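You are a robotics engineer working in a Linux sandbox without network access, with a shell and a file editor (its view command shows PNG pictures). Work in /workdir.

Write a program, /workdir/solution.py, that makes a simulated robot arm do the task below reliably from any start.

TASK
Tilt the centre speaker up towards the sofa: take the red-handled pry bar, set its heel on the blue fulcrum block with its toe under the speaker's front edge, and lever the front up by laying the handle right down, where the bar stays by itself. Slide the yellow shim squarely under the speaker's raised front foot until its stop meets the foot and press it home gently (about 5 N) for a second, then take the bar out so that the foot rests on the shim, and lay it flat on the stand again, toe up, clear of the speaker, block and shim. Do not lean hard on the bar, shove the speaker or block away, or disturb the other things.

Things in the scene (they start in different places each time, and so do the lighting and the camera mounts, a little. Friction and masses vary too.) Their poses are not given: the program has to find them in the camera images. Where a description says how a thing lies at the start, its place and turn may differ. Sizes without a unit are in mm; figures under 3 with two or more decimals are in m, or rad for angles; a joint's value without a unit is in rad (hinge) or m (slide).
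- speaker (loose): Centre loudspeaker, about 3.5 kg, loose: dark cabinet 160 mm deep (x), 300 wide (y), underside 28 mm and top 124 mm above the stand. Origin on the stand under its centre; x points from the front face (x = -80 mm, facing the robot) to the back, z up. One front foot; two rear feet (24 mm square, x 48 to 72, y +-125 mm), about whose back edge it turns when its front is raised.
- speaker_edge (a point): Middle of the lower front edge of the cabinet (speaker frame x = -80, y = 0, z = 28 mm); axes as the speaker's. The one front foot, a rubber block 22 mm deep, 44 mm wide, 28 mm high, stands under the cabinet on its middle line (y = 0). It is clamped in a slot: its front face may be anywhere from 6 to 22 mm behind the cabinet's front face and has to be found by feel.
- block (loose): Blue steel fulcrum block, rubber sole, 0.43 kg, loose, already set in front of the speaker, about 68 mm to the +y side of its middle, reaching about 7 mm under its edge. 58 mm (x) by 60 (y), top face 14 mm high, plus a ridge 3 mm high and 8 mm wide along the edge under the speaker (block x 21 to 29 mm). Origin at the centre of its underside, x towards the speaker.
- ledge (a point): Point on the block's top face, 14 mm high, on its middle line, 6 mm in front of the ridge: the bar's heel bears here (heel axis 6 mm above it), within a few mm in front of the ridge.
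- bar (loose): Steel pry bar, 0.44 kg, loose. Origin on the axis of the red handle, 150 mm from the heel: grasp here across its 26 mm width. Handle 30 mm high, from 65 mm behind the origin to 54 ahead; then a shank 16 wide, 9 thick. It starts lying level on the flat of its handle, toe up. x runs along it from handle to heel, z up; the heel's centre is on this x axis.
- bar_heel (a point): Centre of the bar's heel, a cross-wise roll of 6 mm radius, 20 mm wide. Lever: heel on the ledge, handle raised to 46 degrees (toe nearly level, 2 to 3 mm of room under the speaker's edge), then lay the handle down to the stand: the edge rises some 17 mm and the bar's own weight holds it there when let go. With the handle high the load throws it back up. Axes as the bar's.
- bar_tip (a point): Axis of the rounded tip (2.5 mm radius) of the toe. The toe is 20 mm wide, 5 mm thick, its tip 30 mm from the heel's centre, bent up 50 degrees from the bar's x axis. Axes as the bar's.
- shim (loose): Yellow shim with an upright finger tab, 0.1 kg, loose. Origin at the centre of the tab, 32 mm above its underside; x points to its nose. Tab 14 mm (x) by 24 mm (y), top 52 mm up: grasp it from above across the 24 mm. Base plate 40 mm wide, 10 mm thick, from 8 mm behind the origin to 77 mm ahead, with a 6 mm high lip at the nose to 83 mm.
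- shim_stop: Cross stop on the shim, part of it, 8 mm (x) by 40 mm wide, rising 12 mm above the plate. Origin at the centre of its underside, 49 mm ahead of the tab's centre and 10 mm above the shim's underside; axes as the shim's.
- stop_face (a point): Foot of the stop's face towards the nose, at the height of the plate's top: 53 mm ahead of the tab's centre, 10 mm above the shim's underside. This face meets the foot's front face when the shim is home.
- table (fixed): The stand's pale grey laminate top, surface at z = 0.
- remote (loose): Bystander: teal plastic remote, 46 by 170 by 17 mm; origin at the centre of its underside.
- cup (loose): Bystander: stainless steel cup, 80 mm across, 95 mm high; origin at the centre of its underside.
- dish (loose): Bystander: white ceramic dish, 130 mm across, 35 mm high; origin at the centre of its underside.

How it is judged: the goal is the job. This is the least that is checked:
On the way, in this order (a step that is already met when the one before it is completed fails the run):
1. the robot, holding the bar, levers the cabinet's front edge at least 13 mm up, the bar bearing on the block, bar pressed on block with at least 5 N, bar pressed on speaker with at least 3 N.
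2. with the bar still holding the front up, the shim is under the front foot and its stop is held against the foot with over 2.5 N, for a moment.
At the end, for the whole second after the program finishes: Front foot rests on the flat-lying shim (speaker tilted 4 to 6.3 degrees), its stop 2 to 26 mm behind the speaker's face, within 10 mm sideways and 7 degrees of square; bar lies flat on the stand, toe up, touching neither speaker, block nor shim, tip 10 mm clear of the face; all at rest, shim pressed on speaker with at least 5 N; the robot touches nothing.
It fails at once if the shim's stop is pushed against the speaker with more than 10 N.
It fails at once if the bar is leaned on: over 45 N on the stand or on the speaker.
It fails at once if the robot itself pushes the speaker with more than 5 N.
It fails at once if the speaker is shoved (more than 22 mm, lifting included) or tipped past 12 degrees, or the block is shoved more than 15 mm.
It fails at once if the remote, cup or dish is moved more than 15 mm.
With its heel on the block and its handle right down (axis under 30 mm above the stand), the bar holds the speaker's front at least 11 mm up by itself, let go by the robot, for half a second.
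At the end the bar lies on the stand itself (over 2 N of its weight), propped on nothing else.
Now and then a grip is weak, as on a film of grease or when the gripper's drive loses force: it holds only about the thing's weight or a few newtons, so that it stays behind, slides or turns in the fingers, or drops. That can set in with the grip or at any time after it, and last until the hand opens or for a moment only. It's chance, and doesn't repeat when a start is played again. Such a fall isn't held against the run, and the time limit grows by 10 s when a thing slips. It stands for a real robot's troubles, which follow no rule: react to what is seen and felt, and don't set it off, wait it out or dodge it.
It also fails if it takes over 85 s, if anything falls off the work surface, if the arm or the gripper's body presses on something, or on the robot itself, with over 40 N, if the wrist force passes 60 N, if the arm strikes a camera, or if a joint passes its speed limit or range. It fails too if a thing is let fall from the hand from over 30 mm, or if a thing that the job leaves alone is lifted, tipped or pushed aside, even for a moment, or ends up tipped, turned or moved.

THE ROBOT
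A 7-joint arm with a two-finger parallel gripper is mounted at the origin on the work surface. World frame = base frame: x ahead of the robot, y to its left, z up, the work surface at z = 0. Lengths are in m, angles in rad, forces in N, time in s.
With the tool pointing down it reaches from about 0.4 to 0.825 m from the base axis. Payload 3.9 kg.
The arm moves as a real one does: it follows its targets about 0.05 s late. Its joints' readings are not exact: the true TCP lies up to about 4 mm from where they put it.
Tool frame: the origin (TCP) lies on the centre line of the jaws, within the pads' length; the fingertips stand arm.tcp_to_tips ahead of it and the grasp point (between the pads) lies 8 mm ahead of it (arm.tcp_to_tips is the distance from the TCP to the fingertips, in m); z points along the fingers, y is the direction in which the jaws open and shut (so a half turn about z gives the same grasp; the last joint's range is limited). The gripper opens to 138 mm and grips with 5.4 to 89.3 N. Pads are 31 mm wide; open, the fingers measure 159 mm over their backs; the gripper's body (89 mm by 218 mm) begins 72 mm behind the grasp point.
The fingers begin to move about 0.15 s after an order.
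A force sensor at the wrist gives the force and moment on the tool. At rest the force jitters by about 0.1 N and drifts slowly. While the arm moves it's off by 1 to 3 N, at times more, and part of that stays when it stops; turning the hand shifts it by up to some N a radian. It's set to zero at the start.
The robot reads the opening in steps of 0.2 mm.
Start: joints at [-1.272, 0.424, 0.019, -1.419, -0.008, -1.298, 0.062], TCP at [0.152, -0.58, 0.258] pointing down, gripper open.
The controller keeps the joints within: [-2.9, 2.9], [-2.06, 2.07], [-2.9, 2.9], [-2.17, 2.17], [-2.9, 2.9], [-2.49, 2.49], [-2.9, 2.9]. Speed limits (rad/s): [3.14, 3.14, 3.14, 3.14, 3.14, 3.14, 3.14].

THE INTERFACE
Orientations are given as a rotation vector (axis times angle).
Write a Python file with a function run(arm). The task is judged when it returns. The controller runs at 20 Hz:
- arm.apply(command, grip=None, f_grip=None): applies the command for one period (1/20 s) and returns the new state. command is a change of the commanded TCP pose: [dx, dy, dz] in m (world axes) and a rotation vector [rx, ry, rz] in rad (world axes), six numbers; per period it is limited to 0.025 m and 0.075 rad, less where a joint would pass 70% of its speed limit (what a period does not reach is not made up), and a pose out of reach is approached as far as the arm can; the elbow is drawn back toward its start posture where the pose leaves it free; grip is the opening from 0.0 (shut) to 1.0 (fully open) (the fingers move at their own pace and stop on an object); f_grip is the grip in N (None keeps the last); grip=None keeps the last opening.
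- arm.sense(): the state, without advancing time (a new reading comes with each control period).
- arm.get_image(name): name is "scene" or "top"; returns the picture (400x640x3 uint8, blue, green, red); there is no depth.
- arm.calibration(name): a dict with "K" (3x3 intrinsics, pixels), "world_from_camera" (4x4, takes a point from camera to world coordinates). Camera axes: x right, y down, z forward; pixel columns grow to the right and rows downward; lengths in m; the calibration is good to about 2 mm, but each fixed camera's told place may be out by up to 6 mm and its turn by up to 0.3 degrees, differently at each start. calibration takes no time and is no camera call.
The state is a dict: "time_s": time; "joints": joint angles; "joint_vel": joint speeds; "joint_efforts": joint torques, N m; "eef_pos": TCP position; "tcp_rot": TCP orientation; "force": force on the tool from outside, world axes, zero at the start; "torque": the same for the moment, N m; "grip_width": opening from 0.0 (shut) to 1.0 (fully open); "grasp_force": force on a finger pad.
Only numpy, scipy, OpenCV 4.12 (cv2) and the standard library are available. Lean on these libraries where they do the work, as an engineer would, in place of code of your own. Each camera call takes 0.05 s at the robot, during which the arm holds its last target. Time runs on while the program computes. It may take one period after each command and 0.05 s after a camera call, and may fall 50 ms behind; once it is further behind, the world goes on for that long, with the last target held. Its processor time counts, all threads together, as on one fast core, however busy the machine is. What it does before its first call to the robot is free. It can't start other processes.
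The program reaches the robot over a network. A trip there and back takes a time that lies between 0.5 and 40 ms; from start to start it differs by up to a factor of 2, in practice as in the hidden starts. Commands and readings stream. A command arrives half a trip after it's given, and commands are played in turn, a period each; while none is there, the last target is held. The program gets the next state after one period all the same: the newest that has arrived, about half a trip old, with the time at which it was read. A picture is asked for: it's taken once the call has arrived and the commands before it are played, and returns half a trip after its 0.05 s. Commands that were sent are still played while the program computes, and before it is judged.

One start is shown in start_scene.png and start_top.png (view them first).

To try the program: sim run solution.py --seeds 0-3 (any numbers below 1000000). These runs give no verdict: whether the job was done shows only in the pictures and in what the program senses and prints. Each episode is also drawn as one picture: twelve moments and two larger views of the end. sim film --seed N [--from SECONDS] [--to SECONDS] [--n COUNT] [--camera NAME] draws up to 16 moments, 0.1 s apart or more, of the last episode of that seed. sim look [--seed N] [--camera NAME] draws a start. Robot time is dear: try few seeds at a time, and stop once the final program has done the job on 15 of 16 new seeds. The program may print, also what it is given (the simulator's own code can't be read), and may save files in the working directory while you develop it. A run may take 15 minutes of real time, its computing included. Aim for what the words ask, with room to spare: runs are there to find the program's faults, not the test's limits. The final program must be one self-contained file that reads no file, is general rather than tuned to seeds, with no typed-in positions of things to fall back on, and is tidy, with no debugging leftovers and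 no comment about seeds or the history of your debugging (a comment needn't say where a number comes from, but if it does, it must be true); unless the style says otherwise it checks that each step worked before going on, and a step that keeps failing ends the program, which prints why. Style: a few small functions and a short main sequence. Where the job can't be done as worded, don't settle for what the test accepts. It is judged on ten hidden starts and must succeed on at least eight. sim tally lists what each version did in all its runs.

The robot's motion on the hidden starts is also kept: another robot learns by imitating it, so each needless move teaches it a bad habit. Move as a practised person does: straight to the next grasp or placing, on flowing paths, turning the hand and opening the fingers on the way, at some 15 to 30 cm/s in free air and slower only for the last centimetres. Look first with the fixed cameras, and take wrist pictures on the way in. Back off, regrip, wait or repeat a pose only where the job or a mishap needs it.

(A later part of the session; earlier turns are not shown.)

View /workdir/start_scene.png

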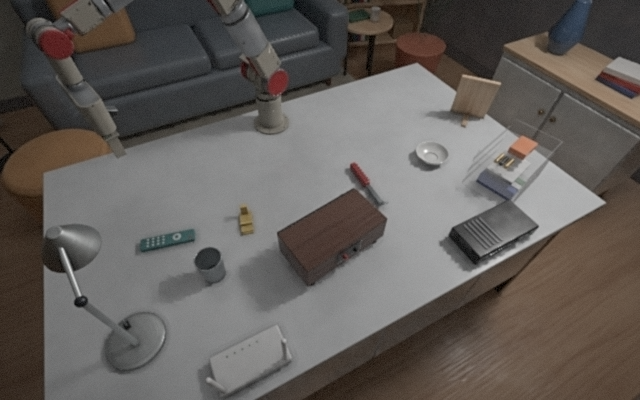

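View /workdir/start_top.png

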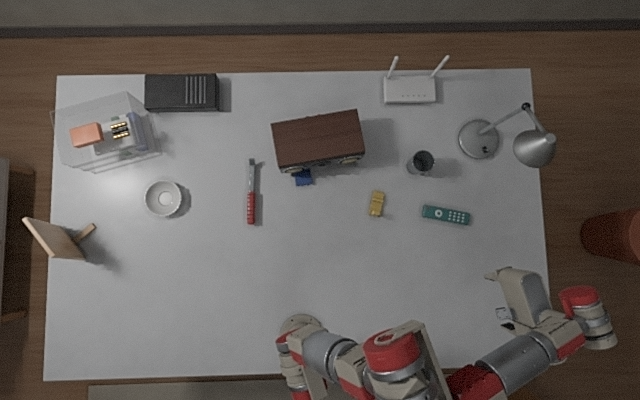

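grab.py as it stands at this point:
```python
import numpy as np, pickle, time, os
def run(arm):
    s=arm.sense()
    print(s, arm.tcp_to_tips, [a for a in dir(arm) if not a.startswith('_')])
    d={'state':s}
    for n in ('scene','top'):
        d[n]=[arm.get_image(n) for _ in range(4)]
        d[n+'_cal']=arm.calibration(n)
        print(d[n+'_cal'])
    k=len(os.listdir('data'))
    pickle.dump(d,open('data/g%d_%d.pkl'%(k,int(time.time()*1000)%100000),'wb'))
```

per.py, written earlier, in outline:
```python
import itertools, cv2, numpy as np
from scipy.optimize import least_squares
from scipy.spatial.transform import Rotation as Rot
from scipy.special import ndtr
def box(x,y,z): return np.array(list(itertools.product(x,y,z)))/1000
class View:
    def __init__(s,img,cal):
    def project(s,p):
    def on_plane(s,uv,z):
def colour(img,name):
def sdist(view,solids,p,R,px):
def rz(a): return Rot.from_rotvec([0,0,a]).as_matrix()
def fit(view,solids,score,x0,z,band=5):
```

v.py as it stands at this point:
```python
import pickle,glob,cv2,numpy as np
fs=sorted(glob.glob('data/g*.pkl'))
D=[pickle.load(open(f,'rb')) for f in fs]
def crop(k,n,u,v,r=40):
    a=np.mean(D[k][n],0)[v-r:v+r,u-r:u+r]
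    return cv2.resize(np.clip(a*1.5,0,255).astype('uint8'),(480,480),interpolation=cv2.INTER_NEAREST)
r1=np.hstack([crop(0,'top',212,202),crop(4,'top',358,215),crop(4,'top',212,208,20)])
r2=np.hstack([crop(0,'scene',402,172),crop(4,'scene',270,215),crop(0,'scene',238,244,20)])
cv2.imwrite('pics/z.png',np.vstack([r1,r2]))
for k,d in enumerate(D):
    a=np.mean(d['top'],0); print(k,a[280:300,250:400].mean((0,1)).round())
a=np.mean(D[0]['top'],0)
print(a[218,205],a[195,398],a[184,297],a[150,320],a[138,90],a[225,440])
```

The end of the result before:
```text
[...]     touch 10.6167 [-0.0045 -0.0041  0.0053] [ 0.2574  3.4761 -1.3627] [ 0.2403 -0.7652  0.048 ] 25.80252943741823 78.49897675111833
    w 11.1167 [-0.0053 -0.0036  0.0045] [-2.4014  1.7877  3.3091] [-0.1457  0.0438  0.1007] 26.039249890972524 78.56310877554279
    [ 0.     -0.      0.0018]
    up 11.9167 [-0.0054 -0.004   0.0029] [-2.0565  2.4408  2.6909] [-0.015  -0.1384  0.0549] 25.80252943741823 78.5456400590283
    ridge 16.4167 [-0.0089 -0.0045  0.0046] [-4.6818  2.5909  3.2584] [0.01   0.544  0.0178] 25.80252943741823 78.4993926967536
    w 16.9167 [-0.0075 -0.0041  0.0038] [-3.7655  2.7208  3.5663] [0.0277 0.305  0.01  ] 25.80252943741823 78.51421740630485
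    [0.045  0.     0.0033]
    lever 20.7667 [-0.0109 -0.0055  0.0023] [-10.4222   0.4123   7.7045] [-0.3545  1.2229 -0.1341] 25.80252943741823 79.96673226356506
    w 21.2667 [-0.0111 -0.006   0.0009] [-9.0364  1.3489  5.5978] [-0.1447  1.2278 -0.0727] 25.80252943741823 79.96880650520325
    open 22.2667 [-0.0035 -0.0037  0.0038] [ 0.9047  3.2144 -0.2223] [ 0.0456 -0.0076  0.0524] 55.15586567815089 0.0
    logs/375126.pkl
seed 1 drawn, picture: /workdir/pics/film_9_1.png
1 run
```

```bash
cd /workdir; python3 -c "import matplotlib; print(matplotlib.__version__)"; cat > pl.py <<'E'
import pickle,sys,numpy as np
from scipy.spatial.transform import Rotation as Rot
np.set_printoptions(precision=2,suppress=True,linewidth=220,formatter={'float':lambda x:'%7.2f'%x})
d=pickle.load(open(sys.argv[1],'rb')); t0,t1,k=map(float,sys.argv[2:5])
c=np.cumsum([l[0][:3] for l in d['L']],0)
for i,(cmd,g,f,s) in enumerate(d['L']):
    if t0<=s['time_s']<=t1 and i%int(k)==0:
        R=Rot.from_rotvec(s['tcp_rot'])*Rot.from_rotvec([np.pi,0,0])
        print('%5.2f'%s['time_s'],s['eef_pos']*1000,(s['eef_pos']-c[i])*1000,R.as_euler('ZYX',degrees=True),s['force'],s['torque'],'%.1f %.0f'%(s['grip_width']*138,s['grasp_force']))
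E
python3 pl.py logs/375126.pkl 0 8.9 3;python3 pl.py logs/375126.pkl 9 23 2
```

View /workdir/pics/film_9_1.png

```text
 0.17 [ 156.68 -576.27  253.86] [ 156.58 -576.39  253.86] [ -75.22    0.38    0.39] [   0.30    1.26   -0.18] [   0.05   -0.04    0.00] 138.0 0
 0.32 [ 155.61 -578.57  257.14] [ 150.97 -582.35  256.95] [ -75.17   -0.45   -0.07] [  -0.00    0.31    0.96] [   0.00   -0.00   -0.00] 133.5 0
 0.47 [ 163.03 -569.62  257.85] [ 141.88 -586.77  256.99] [ -73.89   -0.42   -0.40] [  -0.95   -0.06    0.63] [  -0.06    0.07   -0.00] 97.3 0
 0.62 [ 188.64 -549.61  259.28] [ 141.01 -588.46  257.35] [ -70.33   -0.43   -0.40] [  -2.13    1.30   -0.69] [  -0.01    0.05    0.01] 70.8 0
 0.77 [ 222.10 -524.26  260.65] [ 146.37 -586.55  257.62] [ -65.79   -0.46   -0.31] [   0.67    1.54   -0.97] [   0.02   -0.01    0.02] 69.1 0
 0.92 [ 253.13 -498.91  261.88] [ 149.69 -584.79  257.82] [ -61.37   -0.49   -0.25] [  -0.19    1.08   -0.83] [   0.04   -0.06    0.01] 68.9 0
 1.07 [ 278.90 -475.46  262.97] [ 148.23 -585.12  257.94] [ -57.32   -0.48   -0.32] [  -1.39    0.28    0.22] [   0.02    0.00    0.01] 68.9 0
 1.22 [ 305.69 -451.14  263.98] [ 148.35 -584.75  258.05] [ -53.07   -0.49   -0.31] [   0.43    1.14   -0.38] [   0.02   -0.01    0.01] 68.9 0
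 1.37 [ 331.61 -426.78  264.87] [ 148.31 -584.58  258.13] [ -48.72   -0.50   -0.31] [   1.95    1.87    1.61] [   0.02   -0.01    0.02] 68.9 0
 1.52 [ 356.68 -402.14  265.61] [ 148.32 -584.39  258.19] [ -44.25   -0.50   -0.32] [   0.99    0.12    0.59] [   0.03   -0.02    0.02] 68.9 0
 1.67 [ 380.75 -377.25  266.21] [ 148.50 -584.26  258.26] [ -39.62   -0.51   -0.32] [  -1.24    3.23   -0.16] [   0.03   -0.01    0.02] 68.9 0
 1.82 [ 403.46 -352.07  266.62] [ 148.94 -584.20  258.35] [ -34.80   -0.54   -0.32] [   1.38    3.07    1.15] [   0.03   -0.02    0.03] 68.9 0
 1.97 [ 423.92 -326.39  266.73] [ 149.54 -584.08  258.43] [ -29.71   -0.53   -0.33] [   0.88    3.61    0.69] [   0.03   -0.02    0.03] 68.9 0
 2.12 [ 441.02 -300.59  266.35] [ 150.84 -584.23  258.49] [ -24.24   -0.53   -0.33] [   0.99    3.06   -0.57] [   0.06   -0.07    0.03] 68.9 0
 2.27 [ 450.97 -276.29  265.01] [ 152.85 -585.83  258.43] [ -18.43   -0.49   -0.38] [   3.25    2.31    1.11] [   0.04   -0.08    0.04] 68.9 0
 2.42 [ 448.54 -253.15  262.86] [ 159.42 -584.99  259.19] [ -11.87   -0.49   -0.56] [   2.63    1.63    1.33] [   0.09   -0.15    0.04] 68.9 0
 2.57 [ 431.76 -233.00  255.66] [ 160.07 -582.70  265.07] [  -5.49   -0.45   -0.61] [   1.21    3.77   -0.22] [   0.07   -0.01    0.05] 68.9 0
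 2.72 [ 414.88 -216.80  232.53] [ 156.84 -580.48  270.01] [  -0.28   -0.16   -0.52] [   0.93    1.69    1.80] [   0.07    0.02    0.05] 68.9 0
 2.87 [ 404.65 -205.91  200.31] [ 155.50 -578.71  274.68] [   3.23   -0.43   -0.60] [   0.50    4.85    1.13] [   0.07    0.04    0.06] 68.9 0
 3.02 [ 398.86 -199.04  161.12] [ 155.05 -577.30  275.90] [   5.35   -0.56   -0.53] [   0.62    3.00   -0.53] [   0.06    0.01    0.06] 68.9 0
 3.17 [ 395.68 -195.62  119.76] [ 154.83 -576.92  276.24] [   6.60   -0.59   -0.52] [   0.27    3.66    0.51] [   0.07    0.01    0.05] 68.9 0
 3.32 [ 394.12 -193.89   78.45] [ 154.56 -576.51  274.16] [   7.29   -0.57   -0.46] [   0.02    3.47   -1.68] [   0.05    0.01    0.07] 68.9 0
 3.47 [ 393.32 -193.88   47.67] [ 154.03 -576.77  267.70] [   7.47   -0.47   -0.46] [   0.51    3.56   -0.99] [   0.05    0.01    0.06] 68.9 0
 3.62 [ 393.53 -194.93   34.93] [ 154.25 -577.83  261.64] [   7.37   -0.53   -0.49] [   1.18    3.28   -1.63] [   0.07   -0.01    0.06] 68.9 0
 3.77 [ 392.04 -196.04   32.36] [ 152.77 -578.94  259.15] [   7.08   -0.45   -0.44] [   0.63    3.89   -0.67] [   0.05    0.01    0.07] 68.9 0
 3.92 [ 390.34 -196.32   30.95] [ 151.06 -579.23  257.74] [   6.92   -0.31   -0.35] [   0.11    3.76   -0.37] [   0.05   -0.01    0.07] 68.9 0
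 4.07 [ 388.95 -196.19   29.98] [ 149.68 -579.09  256.77] [   6.84   -0.18   -0.28] [   0.85    3.86    0.07] [   0.05    0.00    0.06] 68.9 0
 4.22 [ 389.28 -196.48   29.89] [ 150.00 -579.39  256.69] [   6.80   -0.21   -0.29] [   0.79    2.79   -0.14] [   0.03   -0.01    0.05] 54.2 0
 4.37 [ 391.02 -198.21   30.35] [ 151.74 -581.11  257.14] [   7.31   -0.44   -0.42] [   1.23    2.37    0.72] [   0.10    0.06    0.25] 25.8 79
 4.52 [ 390.86 -198.15   30.40] [ 151.58 -581.06  257.20] [   6.76   -0.39   -0.39] [   0.73    2.86   -1.32] [   0.02    0.03    0.05] 25.8 79
 4.67 [ 390.88 -198.00   30.49] [ 151.60 -580.91  257.29] [   6.63   -0.37   -0.37] [   0.08    2.71   -1.53] [   0.00    0.12    0.04] 25.8 79
 4.82 [ 390.93 -198.05   30.49] [ 151.65 -580.95  257.29] [   6.66   -0.38   -0.38] [  -0.00    3.36   -1.88] [   0.05    0.17    0.06] 25.8 78
 4.97 [ 391.20 -197.99   30.56] [ 151.92 -580.89  257.35] [   6.72   -0.40   -0.39] [  -0.05    2.72   -2.34] [   0.03    0.17    0.06] 25.8 78
 5.12 [ 391.09 -197.63   30.92] [ 151.81 -580.53  254.90] [   6.74   -0.32   -0.34] [   1.01    2.81   -4.04] [  -0.01    0.15    0.06] 25.8 79
 5.27 [ 388.44 -196.43   39.13] [ 149.16 -579.34  245.81] [   6.97    0.18   -0.04] [   0.44    3.81   -7.74] [   0.06    0.30    0.06] 25.8 78
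 5.42 [ 389.77 -197.52   67.16] [ 150.49 -580.43  246.21] [   7.03   -0.03   -0.18] [   0.29    2.93   -4.63] [   0.06    0.22    0.07] 25.8 78
 5.57 [ 391.26 -196.80   85.80] [ 151.98 -579.70  253.42] [   7.16   -0.20   -0.29] [   2.27    3.89   -2.32] [   0.04    0.20    0.06] 25.8 78
 5.72 [ 391.85 -194.93   89.19] [ 152.57 -577.84  255.98] [   7.26   -0.22   -0.28] [   0.27    3.43   -4.68] [   0.04    0.20    0.06] 25.8 78
 5.87 [ 391.95 -195.36   89.74] [ 152.67 -578.26  256.53] [   7.13   -0.28   -0.32] [   0.83    3.00   -4.26] [   0.00    0.21    0.05] 25.8 79
 6.02 [ 391.61 -196.76   90.28] [ 152.34 -579.67  257.08] [   6.91   -0.34   -0.36] [   0.30    3.66   -4.45] [   0.02    0.21    0.06] 25.8 78
 6.17 [ 391.65 -197.30   90.64] [ 152.37 -580.20  257.43] [   6.83   -0.40   -0.39] [   0.38    3.16   -4.47] [   0.03    0.22    0.07] 25.8 78
 6.32 [ 391.34 -197.36   91.46] [ 152.06 -580.33  255.35] [   6.79   -0.36   -0.36] [   0.17    3.32   -6.00] [   0.02    0.20    0.07] 25.8 78
 6.47 [ 390.21 -197.15  102.85] [ 150.87 -583.34  249.36] [   6.55   -0.14   -0.26] [   1.00    2.96   -6.84] [  -0.01    0.17    0.06] 25.8 79
 6.62 [ 386.37 -192.66  129.79] [ 146.67 -597.31  249.05] [   5.08    1.37   -0.50] [  -1.15    0.71   -5.09] [  -0.34    0.27    0.05] 25.8 79
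 6.77 [ 388.68 -164.83  153.54] [ 148.37 -600.36  253.02] [   5.23    4.59   -0.55] [  -0.13    1.71   -2.78] [  -0.04    0.09    0.06] 25.8 79
 6.92 [ 394.84 -126.18  168.65] [ 153.88 -595.40  255.95] [   6.29    8.11   -0.53] [  -1.34    4.41   -4.98] [   0.07   -0.16    0.06] 25.8 78
 7.07 [ 396.55  -88.99  178.87] [ 154.93 -592.80  258.27] [   7.20   12.22   -0.47] [   1.54    1.79   -4.52] [   0.02   -0.24    0.05] 25.8 79
 7.22 [ 397.39  -55.70  184.77] [ 155.11 -594.48  259.00] [   7.49   16.56   -0.54] [   1.27    3.78   -6.28] [   0.13   -0.43    0.06] 25.8 78
 7.37 [ 398.71  -21.00  188.34] [ 155.76 -594.91  259.30] [   7.85   20.90   -0.58] [  -0.51    2.64   -3.98] [   0.15   -0.60    0.06] 25.8 78
 7.52 [ 400.21   14.54  190.33] [ 155.89 -594.60  259.22] [   8.13   25.26   -0.53] [   0.53    3.06   -4.78] [   0.18   -0.75    0.05] 25.8 78
 7.67 [ 402.86   50.14  191.17] [ 155.81 -594.31  259.30] [   8.42   29.60   -0.48] [   0.49    0.35   -5.71] [   0.22   -0.89    0.06] 25.8 78
 7.82 [ 407.21   85.76  190.36] [ 155.38 -593.97  259.69] [   8.70   33.91   -0.44] [  -0.95    3.99   -2.81] [   0.25   -1.03    0.05] 25.8 78
 7.97 [ 414.37  121.19  186.82] [ 154.18 -593.35  260.80] [   8.99   38.13   -0.41] [   1.81    4.52   -5.29] [   0.28   -1.14    0.03] 25.8 78
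 8.12 [ 426.56  155.66  177.68] [ 151.68 -588.57  262.68] [   9.46   41.92   -0.32] [   1.42    5.70   -5.32] [   0.39   -1.22   -0.04] 25.8 78
 8.27 [ 443.14  174.87  162.62] [ 153.03 -581.13  260.74] [   9.66   43.83   -0.22] [   1.73    4.75   -6.89] [   0.42   -1.49   -0.04] 25.8 78
 8.42 [ 449.89  177.38  155.92] [ 154.94 -579.94  258.42] [   9.58   44.61   -0.29] [   1.77    3.67   -6.02] [   0.32   -1.44    0.04] 25.8 78
 8.57 [ 449.29  176.49  155.76] [ 154.28 -580.84  258.32] [   9.55   45.09   -0.41] [   0.84    3.47   -6.43] [   0.31   -1.39    0.04] 25.8 79
 8.72 [ 448.69  176.42  155.30] [ 153.67 -580.91  257.86] [   9.73   45.32   -0.36] [   0.97    3.48   -6.69] [   0.34   -1.41    0.04] 25.8 78
 8.87 [ 448.05  176.64  155.01] [ 153.04 -580.69  257.56] [   9.76   45.46   -0.43] [   0.81    3.43   -6.20] [   0.35   -1.42    0.04] 25.8 78
 9.07 [ 447.59  177.00  154.67] [ 152.57 -580.32  258.03] [   9.79   45.55   -0.45] [   1.17    3.72   -6.36] [   0.34   -1.42    0.04] 25.8 78
 9.17 [ 447.30  176.95  154.10] [ 152.29 -580.38  258.25] [   9.79   45.63   -0.47] [   1.08    3.21   -6.40] [   0.35   -1.44    0.03] 25.8 78
 9.27 [ 447.09  176.85  153.58] [ 152.07 -580.48  258.54] [   9.79   45.70   -0.48] [   1.38    3.74   -6.44] [   0.35   -1.43    0.03] 25.8 78
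 9.37 [ 446.93  176.73  153.10] [ 151.92 -580.60  258.85] [   9.79   45.76   -0.49] [   1.29    3.39   -6.24] [   0.35   -1.43    0.04] 25.8 78
 9.47 [ 447.26  176.86  152.15] [ 152.25 -580.47  258.71] [   9.78   45.69   -0.48] [   1.37    3.82   -6.64] [   0.35   -1.46    0.03] 25.8 78
 9.57 [ 447.56  177.01  151.14] [ 152.55 -580.32  258.50] [   9.79   45.62   -0.45] [   1.43    3.65   -6.06] [   0.35   -1.42    0.04] 25.8 78
 9.67 [ 447.81  177.10  150.22] [ 152.79 -580.23  258.38] [   9.78   45.57   -0.44] [   1.51    3.50   -6.32] [   0.35   -1.42    0.04] 25.8 78
 9.77 [ 448.02  177.22  149.35] [ 153.01 -580.11  258.31] [   9.78   45.53   -0.43] [   1.33    3.59   -5.80] [   0.35   -1.41    0.04] 25.8 78
 9.87 [ 448.20  177.27  148.54] [ 153.18 -580.06  258.30] [   9.78   45.50   -0.42] [   1.25    3.35   -6.28] [   0.34   -1.42    0.03] 25.8 78
 9.97 [ 448.37  177.35  147.74] [ 153.35 -579.98  258.30] [   9.79   45.47   -0.41] [   0.80    3.41   -6.84] [   0.35   -1.41    0.04] 25.8 78
10.07 [ 448.54  177.37  146.94] [ 153.52 -579.96  258.29] [   9.78   45.45   -0.40] [   1.41    3.58   -6.56] [   0.35   -1.42    0.03] 25.8 78
10.17 [ 448.65  177.43  146.12] [ 153.64 -579.90  258.28] [   9.79   45.43   -0.40] [   1.18    3.55   -5.77] [   0.35   -1.42    0.03] 25.8 78
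10.27 [ 448.77  177.56  145.40] [ 153.75 -579.77  258.35] [   9.80   45.41   -0.39] [   1.67    3.20   -6.25] [   0.34   -1.41    0.03] 25.8 78
10.37 [ 448.17  177.26  144.44] [ 153.15 -580.07  258.19] [   9.78   45.49   -0.42] [   1.12    3.14   -6.16] [   0.33   -1.38    0.04] 25.8 78
10.47 [ 447.70  177.15  143.94] [ 152.69 -580.18  258.50] [   9.80   45.57   -0.42] [   1.03    3.38   -4.20] [   0.33   -1.21    0.04] 25.8 78
10.57 [ 447.25  176.99  143.47] [ 152.24 -580.34  258.83] [   9.80   45.65   -0.43] [   0.19    3.55   -2.60] [   0.28   -0.93    0.04] 25.8 78
10.67 [ 446.84  176.92  143.07] [ 151.83 -580.41  258.83] [   9.80   45.71   -0.47] [  -0.82    3.23   -0.09] [   0.19   -0.61    0.04] 25.8 79
10.77 [ 446.75  177.08  142.96] [ 151.74 -580.25  258.71] [   9.72   45.71   -0.55] [  -1.09    2.91    0.55] [   0.13   -0.44    0.05] 25.8 79
10.87 [ 446.55  177.42  142.83] [ 151.54 -579.91  258.59] [   9.51   45.71   -0.73] [  -1.90    2.98    1.55] [   0.11   -0.29    0.05] 25.8 79
10.97 [ 446.32  177.92  142.66] [ 151.30 -579.41  258.42] [   9.30   45.71   -0.95] [  -1.79    2.50    2.47] [  -0.05   -0.17    0.06] 25.8 79
11.07 [ 446.23  177.90  142.55] [ 151.22 -579.43  258.31] [   9.39   45.71   -0.93] [  -2.56    2.26    3.15] [  -0.20   -0.05    0.05] 26.0 79
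11.17 [ 446.31  177.39  142.52] [ 151.29 -579.94  258.28] [   9.55   45.75   -0.73] [  -2.41    2.06    3.37] [  -0.08    0.08    0.07] 25.8 79
11.27 [ 446.32  177.32  142.54] [ 151.31 -580.01  258.13] [   9.57   45.75   -0.69] [  -2.56    2.38    3.23] [  -0.05    0.06    0.06] 25.8 79
11.37 [ 446.29  177.35  142.51] [ 151.28 -579.98  257.52] [   9.56   45.74   -0.69] [  -2.31    2.35    3.24] [  -0.05    0.02    0.06] 25.8 79
11.47 [ 446.27  177.34  142.51] [ 151.25 -579.99  256.94] [   9.55   45.74   -0.69] [  -2.00    2.34    2.98] [  -0.05   -0.02    0.06] 25.8 79
11.57 [ 446.25  177.34  142.51] [ 151.24 -579.99  256.77] [   9.55   45.74   -0.69] [  -2.17    2.29    2.66] [  -0.04   -0.06    0.06] 25.8 79
11.67 [ 446.23  177.34  142.51] [ 151.21 -579.99  256.77] [   9.55   45.73   -0.68] [  -2.01    2.19    2.61] [  -0.02   -0.09    0.07] 25.8 79
11.77 [ 446.22  177.30  142.48] [ 151.21 -580.03  256.74] [   9.55   45.73   -0.68] [  -1.82    2.36    2.80] [  -0.02   -0.12    0.06] 25.8 79
11.87 [ 446.22  177.18  142.49] [ 151.21 -580.15  256.74] [   9.61   45.73   -0.64] [  -2.03    2.32    2.73] [  -0.03   -0.15    0.05] 25.8 79
11.97 [ 446.27  177.06  142.48] [ 150.76 -580.35  256.73] [   9.68   45.73   -0.57] [  -1.67    2.08    2.66] [  -0.01   -0.14    0.05] 25.8 79
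12.07 [ 446.26  176.94  142.46] [ 149.77 -580.64  256.72] [   9.72   45.77   -0.56] [  -1.87    2.04    2.30] [   0.01   -0.21    0.06] 25.8 79
12.17 [ 446.96  177.06  143.03] [ 149.48 -580.70  257.29] [   9.75   45.87   -0.54] [  -2.71    2.49    2.96] [  -0.04    0.14    0.05] 25.8 79
12.27 [ 447.42  177.16  143.37] [ 148.96 -580.77  257.63] [   9.77   45.99   -0.54] [  -3.75    2.41    3.31] [  -0.08    0.38    0.05] 25.8 79
12.37 [ 447.90  177.21  143.75] [ 148.45 -580.89  258.01] [   9.77   46.11   -0.54] [  -4.27    2.03    3.53] [  -0.09    0.48    0.04] 25.8 79
12.47 [ 449.08  177.56  143.51] [ 148.64 -580.71  257.77] [   9.78   46.05   -0.51] [  -4.11    2.57    4.43] [  -0.09    0.42    0.03] 25.8 79
12.57 [ 450.32  177.96  143.34] [ 148.90 -580.49  257.60] [   9.79   45.99   -0.48] [  -3.50    2.30    4.05] [  -0.08    0.31    0.05] 25.8 79
12.67 [ 451.24  178.22  143.34] [ 148.84 -580.39  257.60] [   9.79   46.00   -0.47] [  -3.70    2.44    4.26] [  -0.09    0.32    0.04] 25.8 79
12.77 [ 452.18  178.51  143.35] [ 148.79 -580.28  257.61] [   9.80   46.01   -0.45] [  -4.29    2.00    4.19] [  -0.09    0.33    0.04] 25.8 79
12.87 [ 453.13  178.79  143.39] [ 148.76 -580.17  257.65] [   9.81   46.01   -0.43] [  -3.58    2.26    3.48] [  -0.10    0.34    0.05] 25.8 79
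12.97 [ 454.04  179.07  143.37] [ 148.68 -580.06  257.63] [   9.82   46.02   -0.41] [  -3.62    2.41    3.83] [  -0.11    0.33    0.05] 25.8 79
13.07 [ 454.98  179.34  143.41] [ 148.63 -579.95  257.67] [   9.82   46.02   -0.39] [  -3.64    2.07    3.78] [  -0.11    0.34    0.05] 25.8 79
13.17 [ 455.88  179.59  143.40] [ 148.55 -579.88  257.65] [   9.83   46.03   -0.38] [  -3.88    2.51    4.08] [  -0.12    0.34    0.05] 25.8 79
13.27 [ 456.84  179.89  143.43] [ 148.52 -579.75  257.69] [   9.84   46.03   -0.36] [  -3.40    2.68    3.63] [  -0.11    0.35    0.04] 25.8 79
13.37 [ 457.71  180.19  143.42] [ 148.41 -579.62  257.68] [   9.86   46.05   -0.34] [  -3.46    2.35    4.02] [  -0.13    0.34    0.05] 25.8 79
13.47 [ 458.69  180.39  143.46] [ 148.40 -579.59  257.71] [   9.86   46.04   -0.33] [  -3.68    1.89    4.04] [  -0.12    0.35    0.05] 25.8 79
13.57 [ 459.63  180.64  143.45] [ 148.36 -579.52  257.70] [   9.89   46.05   -0.31] [  -3.69    2.27    4.01] [  -0.07    0.37    0.03] 25.8 79
13.67 [ 460.60  180.78  143.46] [ 148.35 -579.55  257.72] [   9.90   46.05   -0.31] [  -3.31    2.46    3.64] [  -0.06    0.38    0.03] 25.8 79
13.77 [ 461.57  181.03  143.45] [ 148.33 -579.47  257.71] [   9.91   46.05   -0.30] [  -3.49    2.60    3.42] [  -0.04    0.38    0.03] 25.8 79
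13.87 [ 462.53  181.22  143.47] [ 148.30 -579.45  257.73] [   9.92   46.05   -0.30] [  -3.46    2.83    3.24] [  -0.02    0.39    0.03] 25.8 79
13.97 [ 463.50  181.39  143.43] [ 148.29 -579.44  257.69] [   9.93   46.05   -0.30] [  -4.18    2.84    3.25] [  -0.00    0.40    0.02] 25.8 79
14.07 [ 464.48  181.56  143.46] [ 148.28 -579.45  257.71] [   9.93   46.04   -0.30] [  -4.03    2.40    3.81] [  -0.00    0.39    0.03] 25.8 79
14.17 [ 465.46  181.74  143.45] [ 148.28 -579.44  257.71] [   9.94   46.04   -0.30] [  -3.57    2.63    4.29] [   0.01    0.39    0.03] 25.8 79
14.27 [ 466.43  181.88  143.46] [ 148.26 -579.47  257.71] [   9.95   46.04   -0.30] [  -3.89    2.62    3.75] [   0.02    0.39    0.02] 25.8 79
14.37 [ 467.48  181.89  143.44] [ 148.33 -579.64  257.70] [  10.03   46.04   -0.24] [  -4.29    2.68    3.66] [   0.03    0.41    0.02] 25.8 79
14.47 [ 468.49  181.88  143.49] [ 148.36 -579.81  257.74] [  10.10   46.04   -0.18] [  -4.37    3.39    3.21] [   0.03    0.41    0.02] 25.8 79
14.57 [ 469.53  181.91  143.51] [ 148.40 -579.95  257.77] [  10.18   46.04   -0.12] [  -4.51    2.93    3.34] [   0.03    0.41    0.02] 25.8 79
14.67 [ 470.50  181.91  143.51] [ 148.40 -580.13  257.76] [  10.25   46.05   -0.07] [  -3.85    2.83    3.65] [   0.03    0.42    0.02] 25.8 79
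14.77 [ 471.56  181.93  143.50] [ 148.46 -580.27  257.76] [  10.33   46.05   -0.02] [  -3.81    2.92    3.46] [   0.03    0.43    0.02] 25.8 79
14.87 [ 472.57  181.94  143.49] [ 148.49 -580.43  257.75] [  10.41   46.05    0.04] [  -4.26    2.70    3.76] [   0.02    0.43    0.03] 25.8 79
14.97 [ 473.59  181.93  143.50] [ 148.53 -580.62  257.76] [  10.49   46.05    0.09] [  -4.34    2.66    3.79] [   0.03    0.43    0.02] 25.8 79
15.07 [ 474.63  182.00  143.52] [ 148.58 -580.72  257.78] [  10.55   46.04    0.13] [  -4.13    2.61    3.83] [   0.03    0.42    0.03] 25.8 78
15.17 [ 475.58  182.29  143.50] [ 148.54 -580.60  257.76] [  10.49   46.05    0.08] [  -4.40    2.30    3.61] [  -0.00    0.42    0.02] 25.8 79
15.27 [ 476.57  182.47  143.50] [ 148.55 -580.59  257.76] [  10.49   46.05    0.08] [  -4.31    2.98    3.51] [   0.00    0.42    0.03] 25.8 79
15.37 [ 477.56  182.70  143.50] [ 148.56 -580.53  257.76] [  10.49   46.04    0.08] [  -3.80    2.04    3.67] [   0.00    0.42    0.03] 25.8 79
15.47 [ 478.56  182.83  143.48] [ 148.57 -580.58  257.73] [  10.49   46.05    0.08] [  -4.04    2.24    3.57] [  -0.01    0.43    0.02] 25.8 79
15.57 [ 479.54  183.02  143.48] [ 148.56 -580.56  257.74] [  10.49   46.05    0.08] [  -4.23    2.53    3.27] [  -0.00    0.43    0.03] 25.8 79
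15.67 [ 480.52  183.16  143.50] [ 148.56 -580.59  257.75] [  10.48   46.05    0.07] [  -4.45    2.51    3.11] [  -0.00    0.43    0.03] 25.8 79
15.77 [ 481.51  183.33  143.51] [ 148.56 -580.58  257.77] [  10.48   46.05    0.07] [  -4.08    3.01    2.98] [  -0.01    0.43    0.02] 25.8 79
15.87 [ 482.50  183.52  143.51] [ 148.57 -580.57  257.76] [  10.49   46.05    0.07] [  -4.52    2.25    3.43] [  -0.00    0.43    0.03] 25.8 79
15.97 [ 483.49  183.68  143.49] [ 148.58 -580.57  257.74] [  10.47   46.05    0.07] [  -4.47    2.55    3.77] [  -0.01    0.43    0.02] 25.8 79
16.07 [ 484.50  183.84  143.45] [ 148.60 -580.59  257.71] [  10.47   46.04    0.06] [  -4.72    2.29    3.26] [   0.00    0.43    0.03] 25.8 79
16.17 [ 485.46  184.04  143.45] [ 148.58 -580.56  257.71] [  10.47   46.05    0.06] [  -4.29    2.84    3.85] [  -0.01    0.42    0.02] 25.8 79
16.27 [ 486.35  184.19  143.55] [ 148.48 -580.58  257.81] [  10.47   46.07    0.06] [  -4.58    2.94    3.80] [  -0.02    0.51    0.03] 25.8 79
16.37 [ 486.86  184.23  143.96] [ 148.00 -580.72  258.22] [  10.50   46.19    0.06] [  -4.75    2.44    3.50] [   0.01    0.53    0.02] 25.8 79
16.47 [ 487.35  184.23  144.24] [ 148.00 -580.80  258.50] [  10.55   46.30    0.07] [  -4.44    2.60    3.38] [  -0.00    0.53    0.02] 25.8 78
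16.57 [ 488.27  184.52  143.56] [ 148.92 -580.51  257.82] [  10.41   46.09    0.01] [  -4.60    2.64    3.56] [   0.01    0.46    0.01] 25.8 79
16.67 [ 488.52  184.63  143.38] [ 149.17 -580.40  257.64] [  10.34   46.04   -0.02] [  -3.80    2.73    3.40] [   0.04    0.32    0.00] 25.8 79
16.77 [ 488.47  184.70  143.37] [ 149.12 -580.33  257.63] [  10.34   46.04   -0.03] [  -4.02    2.66    3.44] [   0.04    0.30    0.01] 25.8 79
16.87 [ 488.49  184.70  143.39] [ 149.13 -580.33  257.65] [  10.34   46.04   -0.03] [  -3.70    2.65    3.42] [   0.04    0.30    0.02] 25.8 79
16.97 [ 488.49  184.70  143.40] [ 150.12 -580.16  258.66] [  10.33   46.04   -0.04] [  -3.76    2.67    3.50] [   0.04    0.30    0.01] 25.8 79
17.07 [ 487.22  184.15  141.78] [ 151.23 -580.30  259.06] [   9.11   45.89   -0.95] [  -4.12    3.03    6.53] [  -0.66    0.41   -0.39] 25.8 80
17.17 [ 485.40  182.66  140.09] [ 151.75 -581.37  259.45] [   9.44   44.85   -0.62] [  -4.40    4.02   10.18] [  -0.32    0.80   -0.15] 25.8 80
17.27 [ 482.98  181.58  138.04] [ 151.62 -582.06  259.53] [   9.65   43.74   -0.41] [  -4.98    0.99   10.30] [  -0.13    0.92    0.07] 25.8 80
17.37 [ 480.32  181.63  135.81] [ 151.21 -581.62  259.47] [   9.48   42.58   -0.55] [  -4.99    0.81    9.73] [  -0.33    0.89    0.03] 25.8 80
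17.47 [ 477.80  181.42  133.60] [ 150.89 -581.45  259.48] [   9.42   41.39   -0.66] [  -4.81    1.14   10.83] [  -0.44    0.90    0.05] 25.8 80
17.57 [ 475.37  180.95  131.35] [ 150.61 -581.54  259.50] [   9.44   40.23   -0.62] [  -6.15    1.40   10.71] [  -0.42    0.98    0.04] 25.8 80
17.67 [ 473.08  180.62  129.11] [ 150.43 -581.51  259.58] [   9.43   39.05   -0.63] [  -5.38    1.10   11.59] [  -0.45    1.08    0.02] 25.8 80
17.77 [ 470.94  180.28  126.97] [ 150.35 -581.48  259.79] [   9.43   37.85   -0.61] [  -5.45    1.55   11.88] [  -0.43    1.25   -0.02] 25.8 80
17.87 [ 468.65  179.91  124.59] [ 150.08 -581.51  259.81] [   9.42   36.68   -0.61] [  -4.09    1.50   12.39] [  -0.44    1.30   -0.02] 25.8 80
17.97 [ 466.38  179.60  122.16] [ 149.76 -581.48  259.83] [   9.42   35.52   -0.60] [  -5.08    1.58   11.79] [  -0.46    1.35   -0.03] 25.8 80
18.07 [ 464.18  179.23  119.65] [ 149.48 -581.52  259.80] [   9.42   34.35   -0.60] [  -5.38    1.82   12.60] [  -0.47    1.40   -0.02] 25.8 80
18.17 [ 461.98  178.90  117.16] [ 149.14 -581.53  259.84] [   9.42   33.18   -0.59] [  -6.78    1.00   12.49] [  -0.49    1.46   -0.03] 25.8 80
18.27 [ 459.84  178.52  114.56] [ 148.80 -581.59  259.80] [   9.41   32.02   -0.59] [  -6.31    1.12   12.54] [  -0.49    1.51   -0.03] 25.8 80
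18.37 [ 457.82  178.20  111.96] [ 148.54 -581.61  259.80] [   9.40   30.84   -0.59] [  -6.78    0.59   12.26] [  -0.51    1.56   -0.03] 25.8 80
18.47 [ 455.77  177.96  109.28] [ 148.19 -581.55  259.76] [   9.39   29.68   -0.60] [  -7.74    0.58   13.11] [  -0.54    1.59   -0.05] 25.8 80
18.57 [ 453.78  177.73  106.56] [ 147.85 -581.50  259.71] [   9.37   28.51   -0.60] [  -8.89    0.03   13.07] [  -0.57    1.63   -0.06] 25.8 80
18.67 [ 451.86  177.36  103.80] [ 147.51 -581.59  259.66] [   9.38   27.34   -0.61] [  -8.03   -0.03   12.79] [  -0.57    1.68   -0.07] 25.8 80
18.77 [ 450.00  177.15  101.02] [ 147.18 -581.54  259.62] [   9.38   26.16   -0.64] [  -9.07    0.82   13.09] [  -0.63    1.71   -0.08] 25.8 80
18.87 [ 448.18  176.86   98.19] [ 146.84 -581.57  259.56] [   9.37   24.99   -0.63] [  -9.35    0.02   14.07] [  -0.61    1.76   -0.07] 25.8 80
18.97 [ 446.43  176.57   95.31] [ 146.51 -581.61  259.48] [   9.37   23.82   -0.63] [  -9.95    0.24   12.96] [  -0.63    1.80   -0.09] 25.8 80
19.07 [ 444.72  176.31   92.38] [ 146.16 -581.64  259.39] [   9.39   22.66   -0.62] [ -10.78   -0.50   12.79] [  -0.63    1.83   -0.10] 25.8 80
19.17 [ 443.11  175.94   89.43] [ 145.85 -581.78  259.30] [   9.40   21.48   -0.61] [ -11.50   -1.12   13.68] [  -0.65    1.87   -0.11] 25.8 80
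19.27 [ 441.56  175.64   86.44] [ 145.54 -581.87  259.21] [   9.44   20.31   -0.60] [ -10.60   -0.66   13.17] [  -0.67    1.91   -0.12] 25.8 80
19.37 [ 440.06  175.27   83.39] [ 145.22 -582.03  259.07] [   9.48   19.15   -0.59] [ -11.45   -1.01   13.67] [  -0.69    1.94   -0.13] 25.8 80
19.47 [ 438.62  175.05   80.40] [ 144.90 -582.06  259.01] [   9.49   17.97   -0.58] [ -12.68   -0.82   14.04] [  -0.68    1.97   -0.13] 25.8 80
19.57 [ 437.24  174.86   77.26] [ 144.58 -582.06  258.84] [   9.49   16.80   -0.58] [ -12.77   -0.56   13.85] [  -0.66    2.00   -0.13] 25.8 80
19.67 [ 435.92  174.63   74.12] [ 144.26 -582.11  258.68] [   9.46   15.62   -0.59] [ -14.42   -0.79   14.47] [  -0.69    2.02   -0.17] 25.8 80
19.77 [ 434.60  174.28   70.85] [ 143.88 -582.31  258.41] [   9.47   14.46   -0.59] [ -13.18   -1.31   13.82] [  -0.68    2.06   -0.14] 25.8 80
19.87 [ 433.75  174.13   67.44] [ 143.90 -582.31  258.02] [   9.45   13.24   -0.59] [ -12.89   -0.81   12.06] [  -0.65    1.92   -0.16] 25.8 80
19.97 [ 433.30  174.11   64.15] [ 144.27 -582.18  257.78] [   9.45   11.96   -0.58] [ -12.51    0.10   12.18] [  -0.61    1.78   -0.17] 25.8 80
20.07 [ 432.90  174.10   60.82] [ 144.62 -582.06  257.51] [   9.45   10.69   -0.57] [ -13.35   -0.55   11.64] [  -0.57    1.65   -0.17] 25.8 80
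20.17 [ 432.62  174.07   57.51] [ 145.03 -581.97  257.27] [   9.45    9.42   -0.57] [ -11.49    0.42   10.87] [  -0.52    1.51   -0.18] 25.8 80
20.27 [ 432.40  174.09   54.19] [ 145.43 -581.84  257.04] [   9.45    8.15   -0.56] [  -9.71    1.05    9.24] [  -0.48    1.39   -0.18] 25.8 80
20.37 [ 432.01  173.97   50.88] [ 145.59 -581.87  256.83] [   9.47    6.91   -0.56] [ -10.58   -0.06    9.50] [  -0.46    1.35   -0.16] 25.8 80
20.47 [ 431.50  173.91   47.58] [ 145.59 -581.84  256.64] [   9.48    5.70   -0.56] [ -10.07    0.03    8.08] [  -0.44    1.31   -0.15] 25.8 80
20.57 [ 431.12  173.85   44.28] [ 145.63 -581.83  256.46] [   9.48    4.48   -0.56] [ -10.53   -0.07    8.56] [  -0.42    1.27   -0.15] 25.8 80
20.67 [ 430.80  173.82   40.97] [ 145.68 -581.79  256.29] [   9.49    3.27   -0.56] [ -10.88    0.40    8.46] [  -0.39    1.24   -0.14] 25.8 80
20.77 [ 430.51  173.76   37.67] [ 145.69 -581.80  256.12] [   9.51    2.05   -0.56] [ -10.42    0.41    7.70] [  -0.35    1.22   -0.13] 25.8 80
20.87 [ 430.30  173.71   36.01] [ 145.48 -581.85  254.45] [   9.52    1.45   -0.58] [ -10.16    0.07    7.18] [  -0.35    1.14   -0.14] 25.8 80
20.97 [ 430.36  173.60   36.06] [ 145.54 -581.96  254.51] [   9.53    1.43   -0.60] [ -10.04    0.96    7.03] [  -0.28    1.25   -0.11] 25.8 80
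21.07 [ 430.38  173.57   36.12] [ 145.56 -581.99  254.57] [   9.54    1.41   -0.62] [ -10.01    1.28    6.82] [  -0.22    1.25   -0.08] 25.8 80
21.17 [ 430.39  173.44   36.15] [ 145.57 -582.12  254.60] [   9.60    1.40   -0.65] [  -9.61    1.28    6.11] [  -0.19    1.23   -0.08] 25.8 80
21.27 [ 430.38  173.30   36.20] [ 145.56 -582.26  254.65] [   9.63    1.39   -0.67] [  -9.04    1.35    5.60] [  -0.14    1.23   -0.07] 25.8 80
21.37 [ 430.42  173.19   36.26] [ 145.60 -582.37  254.70] [   9.68    1.38   -0.70] [  -8.77    1.29    5.39] [  -0.15    1.20   -0.08] 25.8 80
21.47 [ 433.52  174.25   36.33] [ 148.70 -581.31  254.77] [  10.08    0.90   -0.60] [  -0.23    2.23   -0.33] [  -0.00    0.06    0.07] 30.3 0
21.57 [ 436.66  174.72   36.45] [ 151.84 -580.84  254.89] [  10.20    0.34   -0.49] [  -0.08    1.91   -0.37] [   0.00   -0.00    0.05] 49.9 0
21.67 [ 437.08  174.59   36.92] [ 152.26 -580.97  255.36] [  10.05    0.26   -0.48] [   0.82    3.45    1.08] [   0.04   -0.03    0.06] 54.4 0
21.77 [ 437.09  174.91   37.49] [ 152.27 -580.65  255.94] [   9.96    0.17   -0.45] [   0.56    3.09   -0.26] [   0.04   -0.00    0.06] 55.2 0
21.87 [ 436.21  174.54   38.20] [ 151.39 -581.02  256.65] [   9.90    0.30   -0.48] [   0.45    2.75    0.39] [   0.05   -0.03    0.06] 55.2 0
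21.97 [ 437.80  175.47   38.73] [ 152.98 -580.09  257.17] [   9.89   -0.05   -0.39] [   0.27    3.27   -0.35] [   0.05   -0.02    0.06] 55.2 0
22.07 [ 438.04  175.57   39.00] [ 153.22 -579.99  257.44] [   9.85   -0.12   -0.37] [   0.76    3.29   -0.17] [   0.04    0.01    0.06] 55.2 0
22.17 [ 437.95  175.58   39.08] [ 153.13 -579.98  257.53] [   9.81   -0.12   -0.36] [   0.67    3.41   -0.11] [   0.05   -0.00    0.06] 55.2 0
22.27 [ 437.93  175.57   39.16] [ 153.11 -579.99  257.61] [   9.78   -0.13   -0.36] [   0.90    3.21   -0.22] [   0.05   -0.01    0.05] 55.2 0
22.37 [ 437.85  175.52   39.17] [ 153.03 -580.04  256.76] [   9.75   -0.13   -0.37] [   0.56    3.42   -0.31] [   0.05   -0.02    0.05] 55.2 0
22.47 [ 436.54  174.92   41.32] [ 151.72 -580.64  252.97] [   9.76    0.01   -0.40] [   1.54    3.31   -0.32] [   0.08   -0.08    0.05] 55.2 0
22.57 [ 432.16  172.77   50.09] [ 147.34 -582.79  247.59] [   9.70    0.66   -0.53] [   1.24    3.93   -1.65] [   0.04    0.01    0.06] 55.2 0
22.67 [ 432.07  172.48   68.40] [ 147.25 -583.08  243.54] [   9.56    0.70   -0.44] [   0.76    1.59   -0.22] [   0.05   -0.02    0.06] 55.2 0
22.77 [ 434.05  172.56   93.94] [ 149.23 -583.00  243.62] [   9.47    0.39   -0.34] [   0.02    3.22    1.86] [   0.03   -0.03    0.06] 55.2 0
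22.87 [ 435.18  173.15  117.25] [ 150.36 -582.41  248.46] [   9.50    0.14   -0.27] [   1.59    3.09    1.47] [   0.05   -0.04    0.07] 55.2 0
22.97 [ 435.05  173.86  131.77] [ 150.23 -581.70  253.15] [   9.58    0.09   -0.24] [   1.21    3.91    1.99] [   0.03   -0.00    0.06] 55.2 0
Traceback (most recent call last):
  File "<string>", line 1, in <module>
    import matplotlib; print(matplotlib.__version__)
    ^^^^^^^^^^^^^^^^^
ModuleNotFoundError: No module named 'matplotlib'
```

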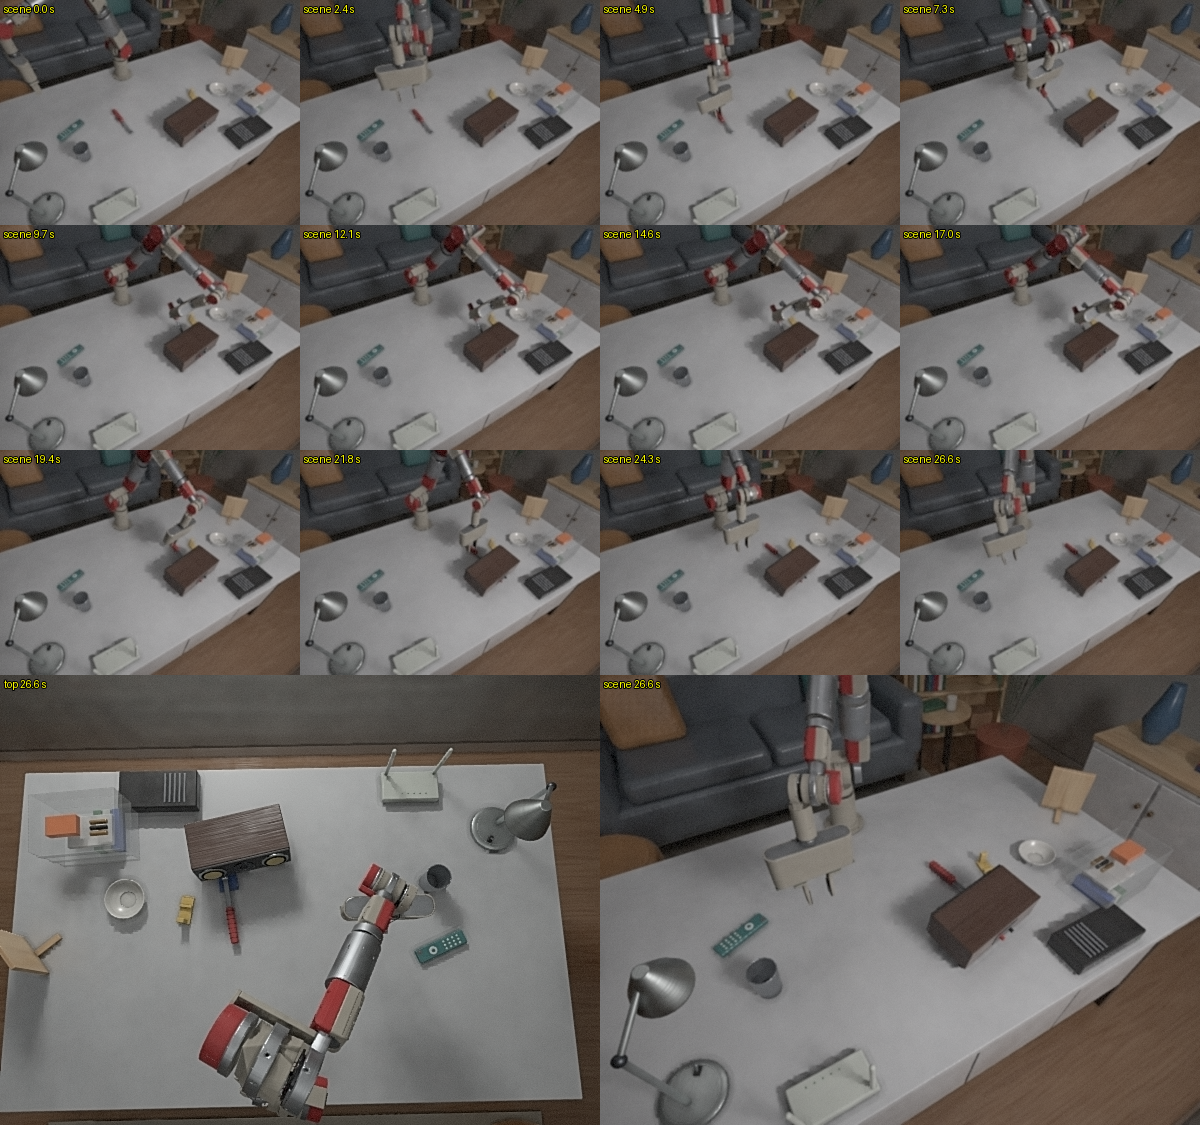

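```bash
cd /workdir; cat > grab.py <<'E'
import numpy as np, pickle
def run(arm):
    d={}
    for n in ('scene','top'):
        d[n]=[arm.get_image(n)]
        d[n+'_cal']=arm.calibration(n)
    name='data/h%06d.pkl'%(abs(int(d['top_cal']['world_from_camera'][0,3]*1e7))%1000000)
    pickle.dump(d,open(name,'wb')); print(name)
E
sim run grab.py --seeds 8-31 | grep -E "^seed|data/" | paste - - | awk '{print $2,$NF}' | tr '\n' ' '
cat > lay.py <<'E'
from per import *
import pickle,glob
np.set_printoptions(precision=0,suppress=True,linewidth=200)
ims=[]
for f in sorted(glob.glob('data/*.pkl')):
    d=pickle.load(open(f,'rb')); v=View(d['top'][0],d['top_cal']); res={}
    for nm,col,th,z,z0,size,sol in [('bar','red',.22,.02,.015,(.119,.03),HANDLE),('shim','yellow',.2,.015,.032,(.09,.045),SHIM),('spk','brown',.12,.124,0,(.3,.16),LID),('block','blue',.2,.014,0,(.06,.05),BLOCK)]:
        B=[b for b in blobs(v,colour(v.img,col),th,z) if .25<b[0][0]<.9 and abs(b[0][1])<.6]
        B.sort(key=lambda b:np.abs(np.log(b[2]/size)).sum()); c,a,sz=B[0]
        if nm=='spk': a=a-np.sign(a)*np.pi/2
        if nm=='block': a=res['spk'][2]
        if nm=='shim': c=c-.033*np.array([np.cos(a),np.sin(a)])
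        res[nm]=fit(v,sol,colour(v.img,col),[*c,a],z0)[0][:3]
    s=res['spk']; rel=lambda x:np.r_[rz(-s[2])[:2,:2]@(x-s)[:2]*1000,(x-s)[2]*57.3]
    print(f[5:12],s*[1000,1000,57.3],'bar',res['bar']*[1000,1000,57.3],rel(res['bar']),'shim',res['shim']*[1000,1000,57.3],rel(res['shim']),'blk',rel(res['block']))
    g=np.mgrid[200:-450:-2.5,500:-500:-2.5].transpose(1,2,0)/1000
    P=np.dstack([g@rz(s[2])[:2,:2].T+s[:2],np.zeros(g.shape[:2])]); uv=v.project(P).astype(np.float32)
    im=cv2.remap(d['top'][0],uv,None,cv2.INTER_LINEAR); cv2.line(im,(173,115),(173,201),(0,0,255),1); cv2.putText(im,f[5:12],(5,255),0,.4,(0,0,0)); ims.append(im)
cv2.imwrite('pics/z.png',np.vstack([np.hstack(ims[i:i+4]) for i in range(0,32,4)]))
E
echo; python3 lay.py
```

View /workdir/pics/z.png

```text
8: data/h694654.pkl 9: data/h478785.pkl 10: data/h743193.pkl 11: data/h444742.pkl 12: data/h571005.pkl 13: data/h717999.pkl 14: data/h686674.pkl 15: data/h449313.pkl 16: data/h484224.pkl 17: data/h755247.pkl 18: data/h581672.pkl 19: data/h710854.pkl 20: data/h698866.pkl 21: data/h693522.pkl 22: data/h420148.pkl 23: data/h602591.pkl 24: data/h595281.pkl 25: data/h450674.pkl 26: data/h740420.pkl 27: data/h484478.pkl 28: data/h692232.pkl 29: data/h734694.pkl 30: data/h510553.pkl 31: data/h492573.pkl 
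g0_8407 [660. -76. -11.] bar [453. 337. -18.] [-284.  365.   -6.] shim [ 491. -345.   -7.] [-113. -297.    4.] blk [-102.   74.    3.]
g1_2804 [740.  22.   2.] bar [430. 201.   3.] [-304.  189.    1.] shim [ 423. -314.   19.] [-328. -325.   17.] blk [-101.   66.    2.]
g2_3205 [ 669. -102.   -9.] bar [419. 171. -25.] [-292.  228.  -16.] shim [ 420. -238.  -12.] [-224. -175.   -3.] blk [-102.   71.   -1.]
g3_3906 [738. -37. -10.] bar [ 437. -320.  -19.] [-248. -331.   -9.] shim [560. 362.  -6.] [-244.  362.    3.] blk [-100.   65.   -1.]
g4_4314 [678. 154.  10.] bar [ 396. -193.    7.] [-337. -294.   -3.] shim [445. 346.  -9.] [-197.  229.  -18.] blk [-103.   65.    4.]
g5_9981 [745. -46.  -3.] bar [366. 337.  20.] [-396.  366.   22.] shim [ 545. -368.   -2.] [-185. -331.    0.] blk [-103.   69.   -0.]
g6_1029 [700.  81.  -5.] bar [353. 355.  -1.] [-371.  241.    5.] shim [ 478. -208.   13.] [-195. -309.   19.] blk [-103.   66.   -1.]
g7_1078 [726.  85.  -6.] bar [ 504. -199.  -15.] [-190. -305.   -9.] shim [416. 221. -12.] [-323.  103.   -6.] blk [-101.   74.    4.]
h420148 [ 742. -118.    3.] bar [ 362. -223.   -8.] [-386.  -83.  -12.] shim [411. 268.  20.] [-309.  405.   16.] blk [-105.   75.    6.]
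h444742 [665. -48. -11.] bar [ 365. -293.  -27.] [-250. -297.  -16.] shim [410. 229.  -4.] [-302.  224.    7.] blk [-104.   74.    1.]
Traceback (most recent call last):
  File "/workdir/lay.py", line 9, in <module>
    B.sort(key=lambda b:np.abs(np.log(b[2]/size)).sum()); c,a,sz=B[0]
                                                                 ~^^^
IndexError: list index out of range
```

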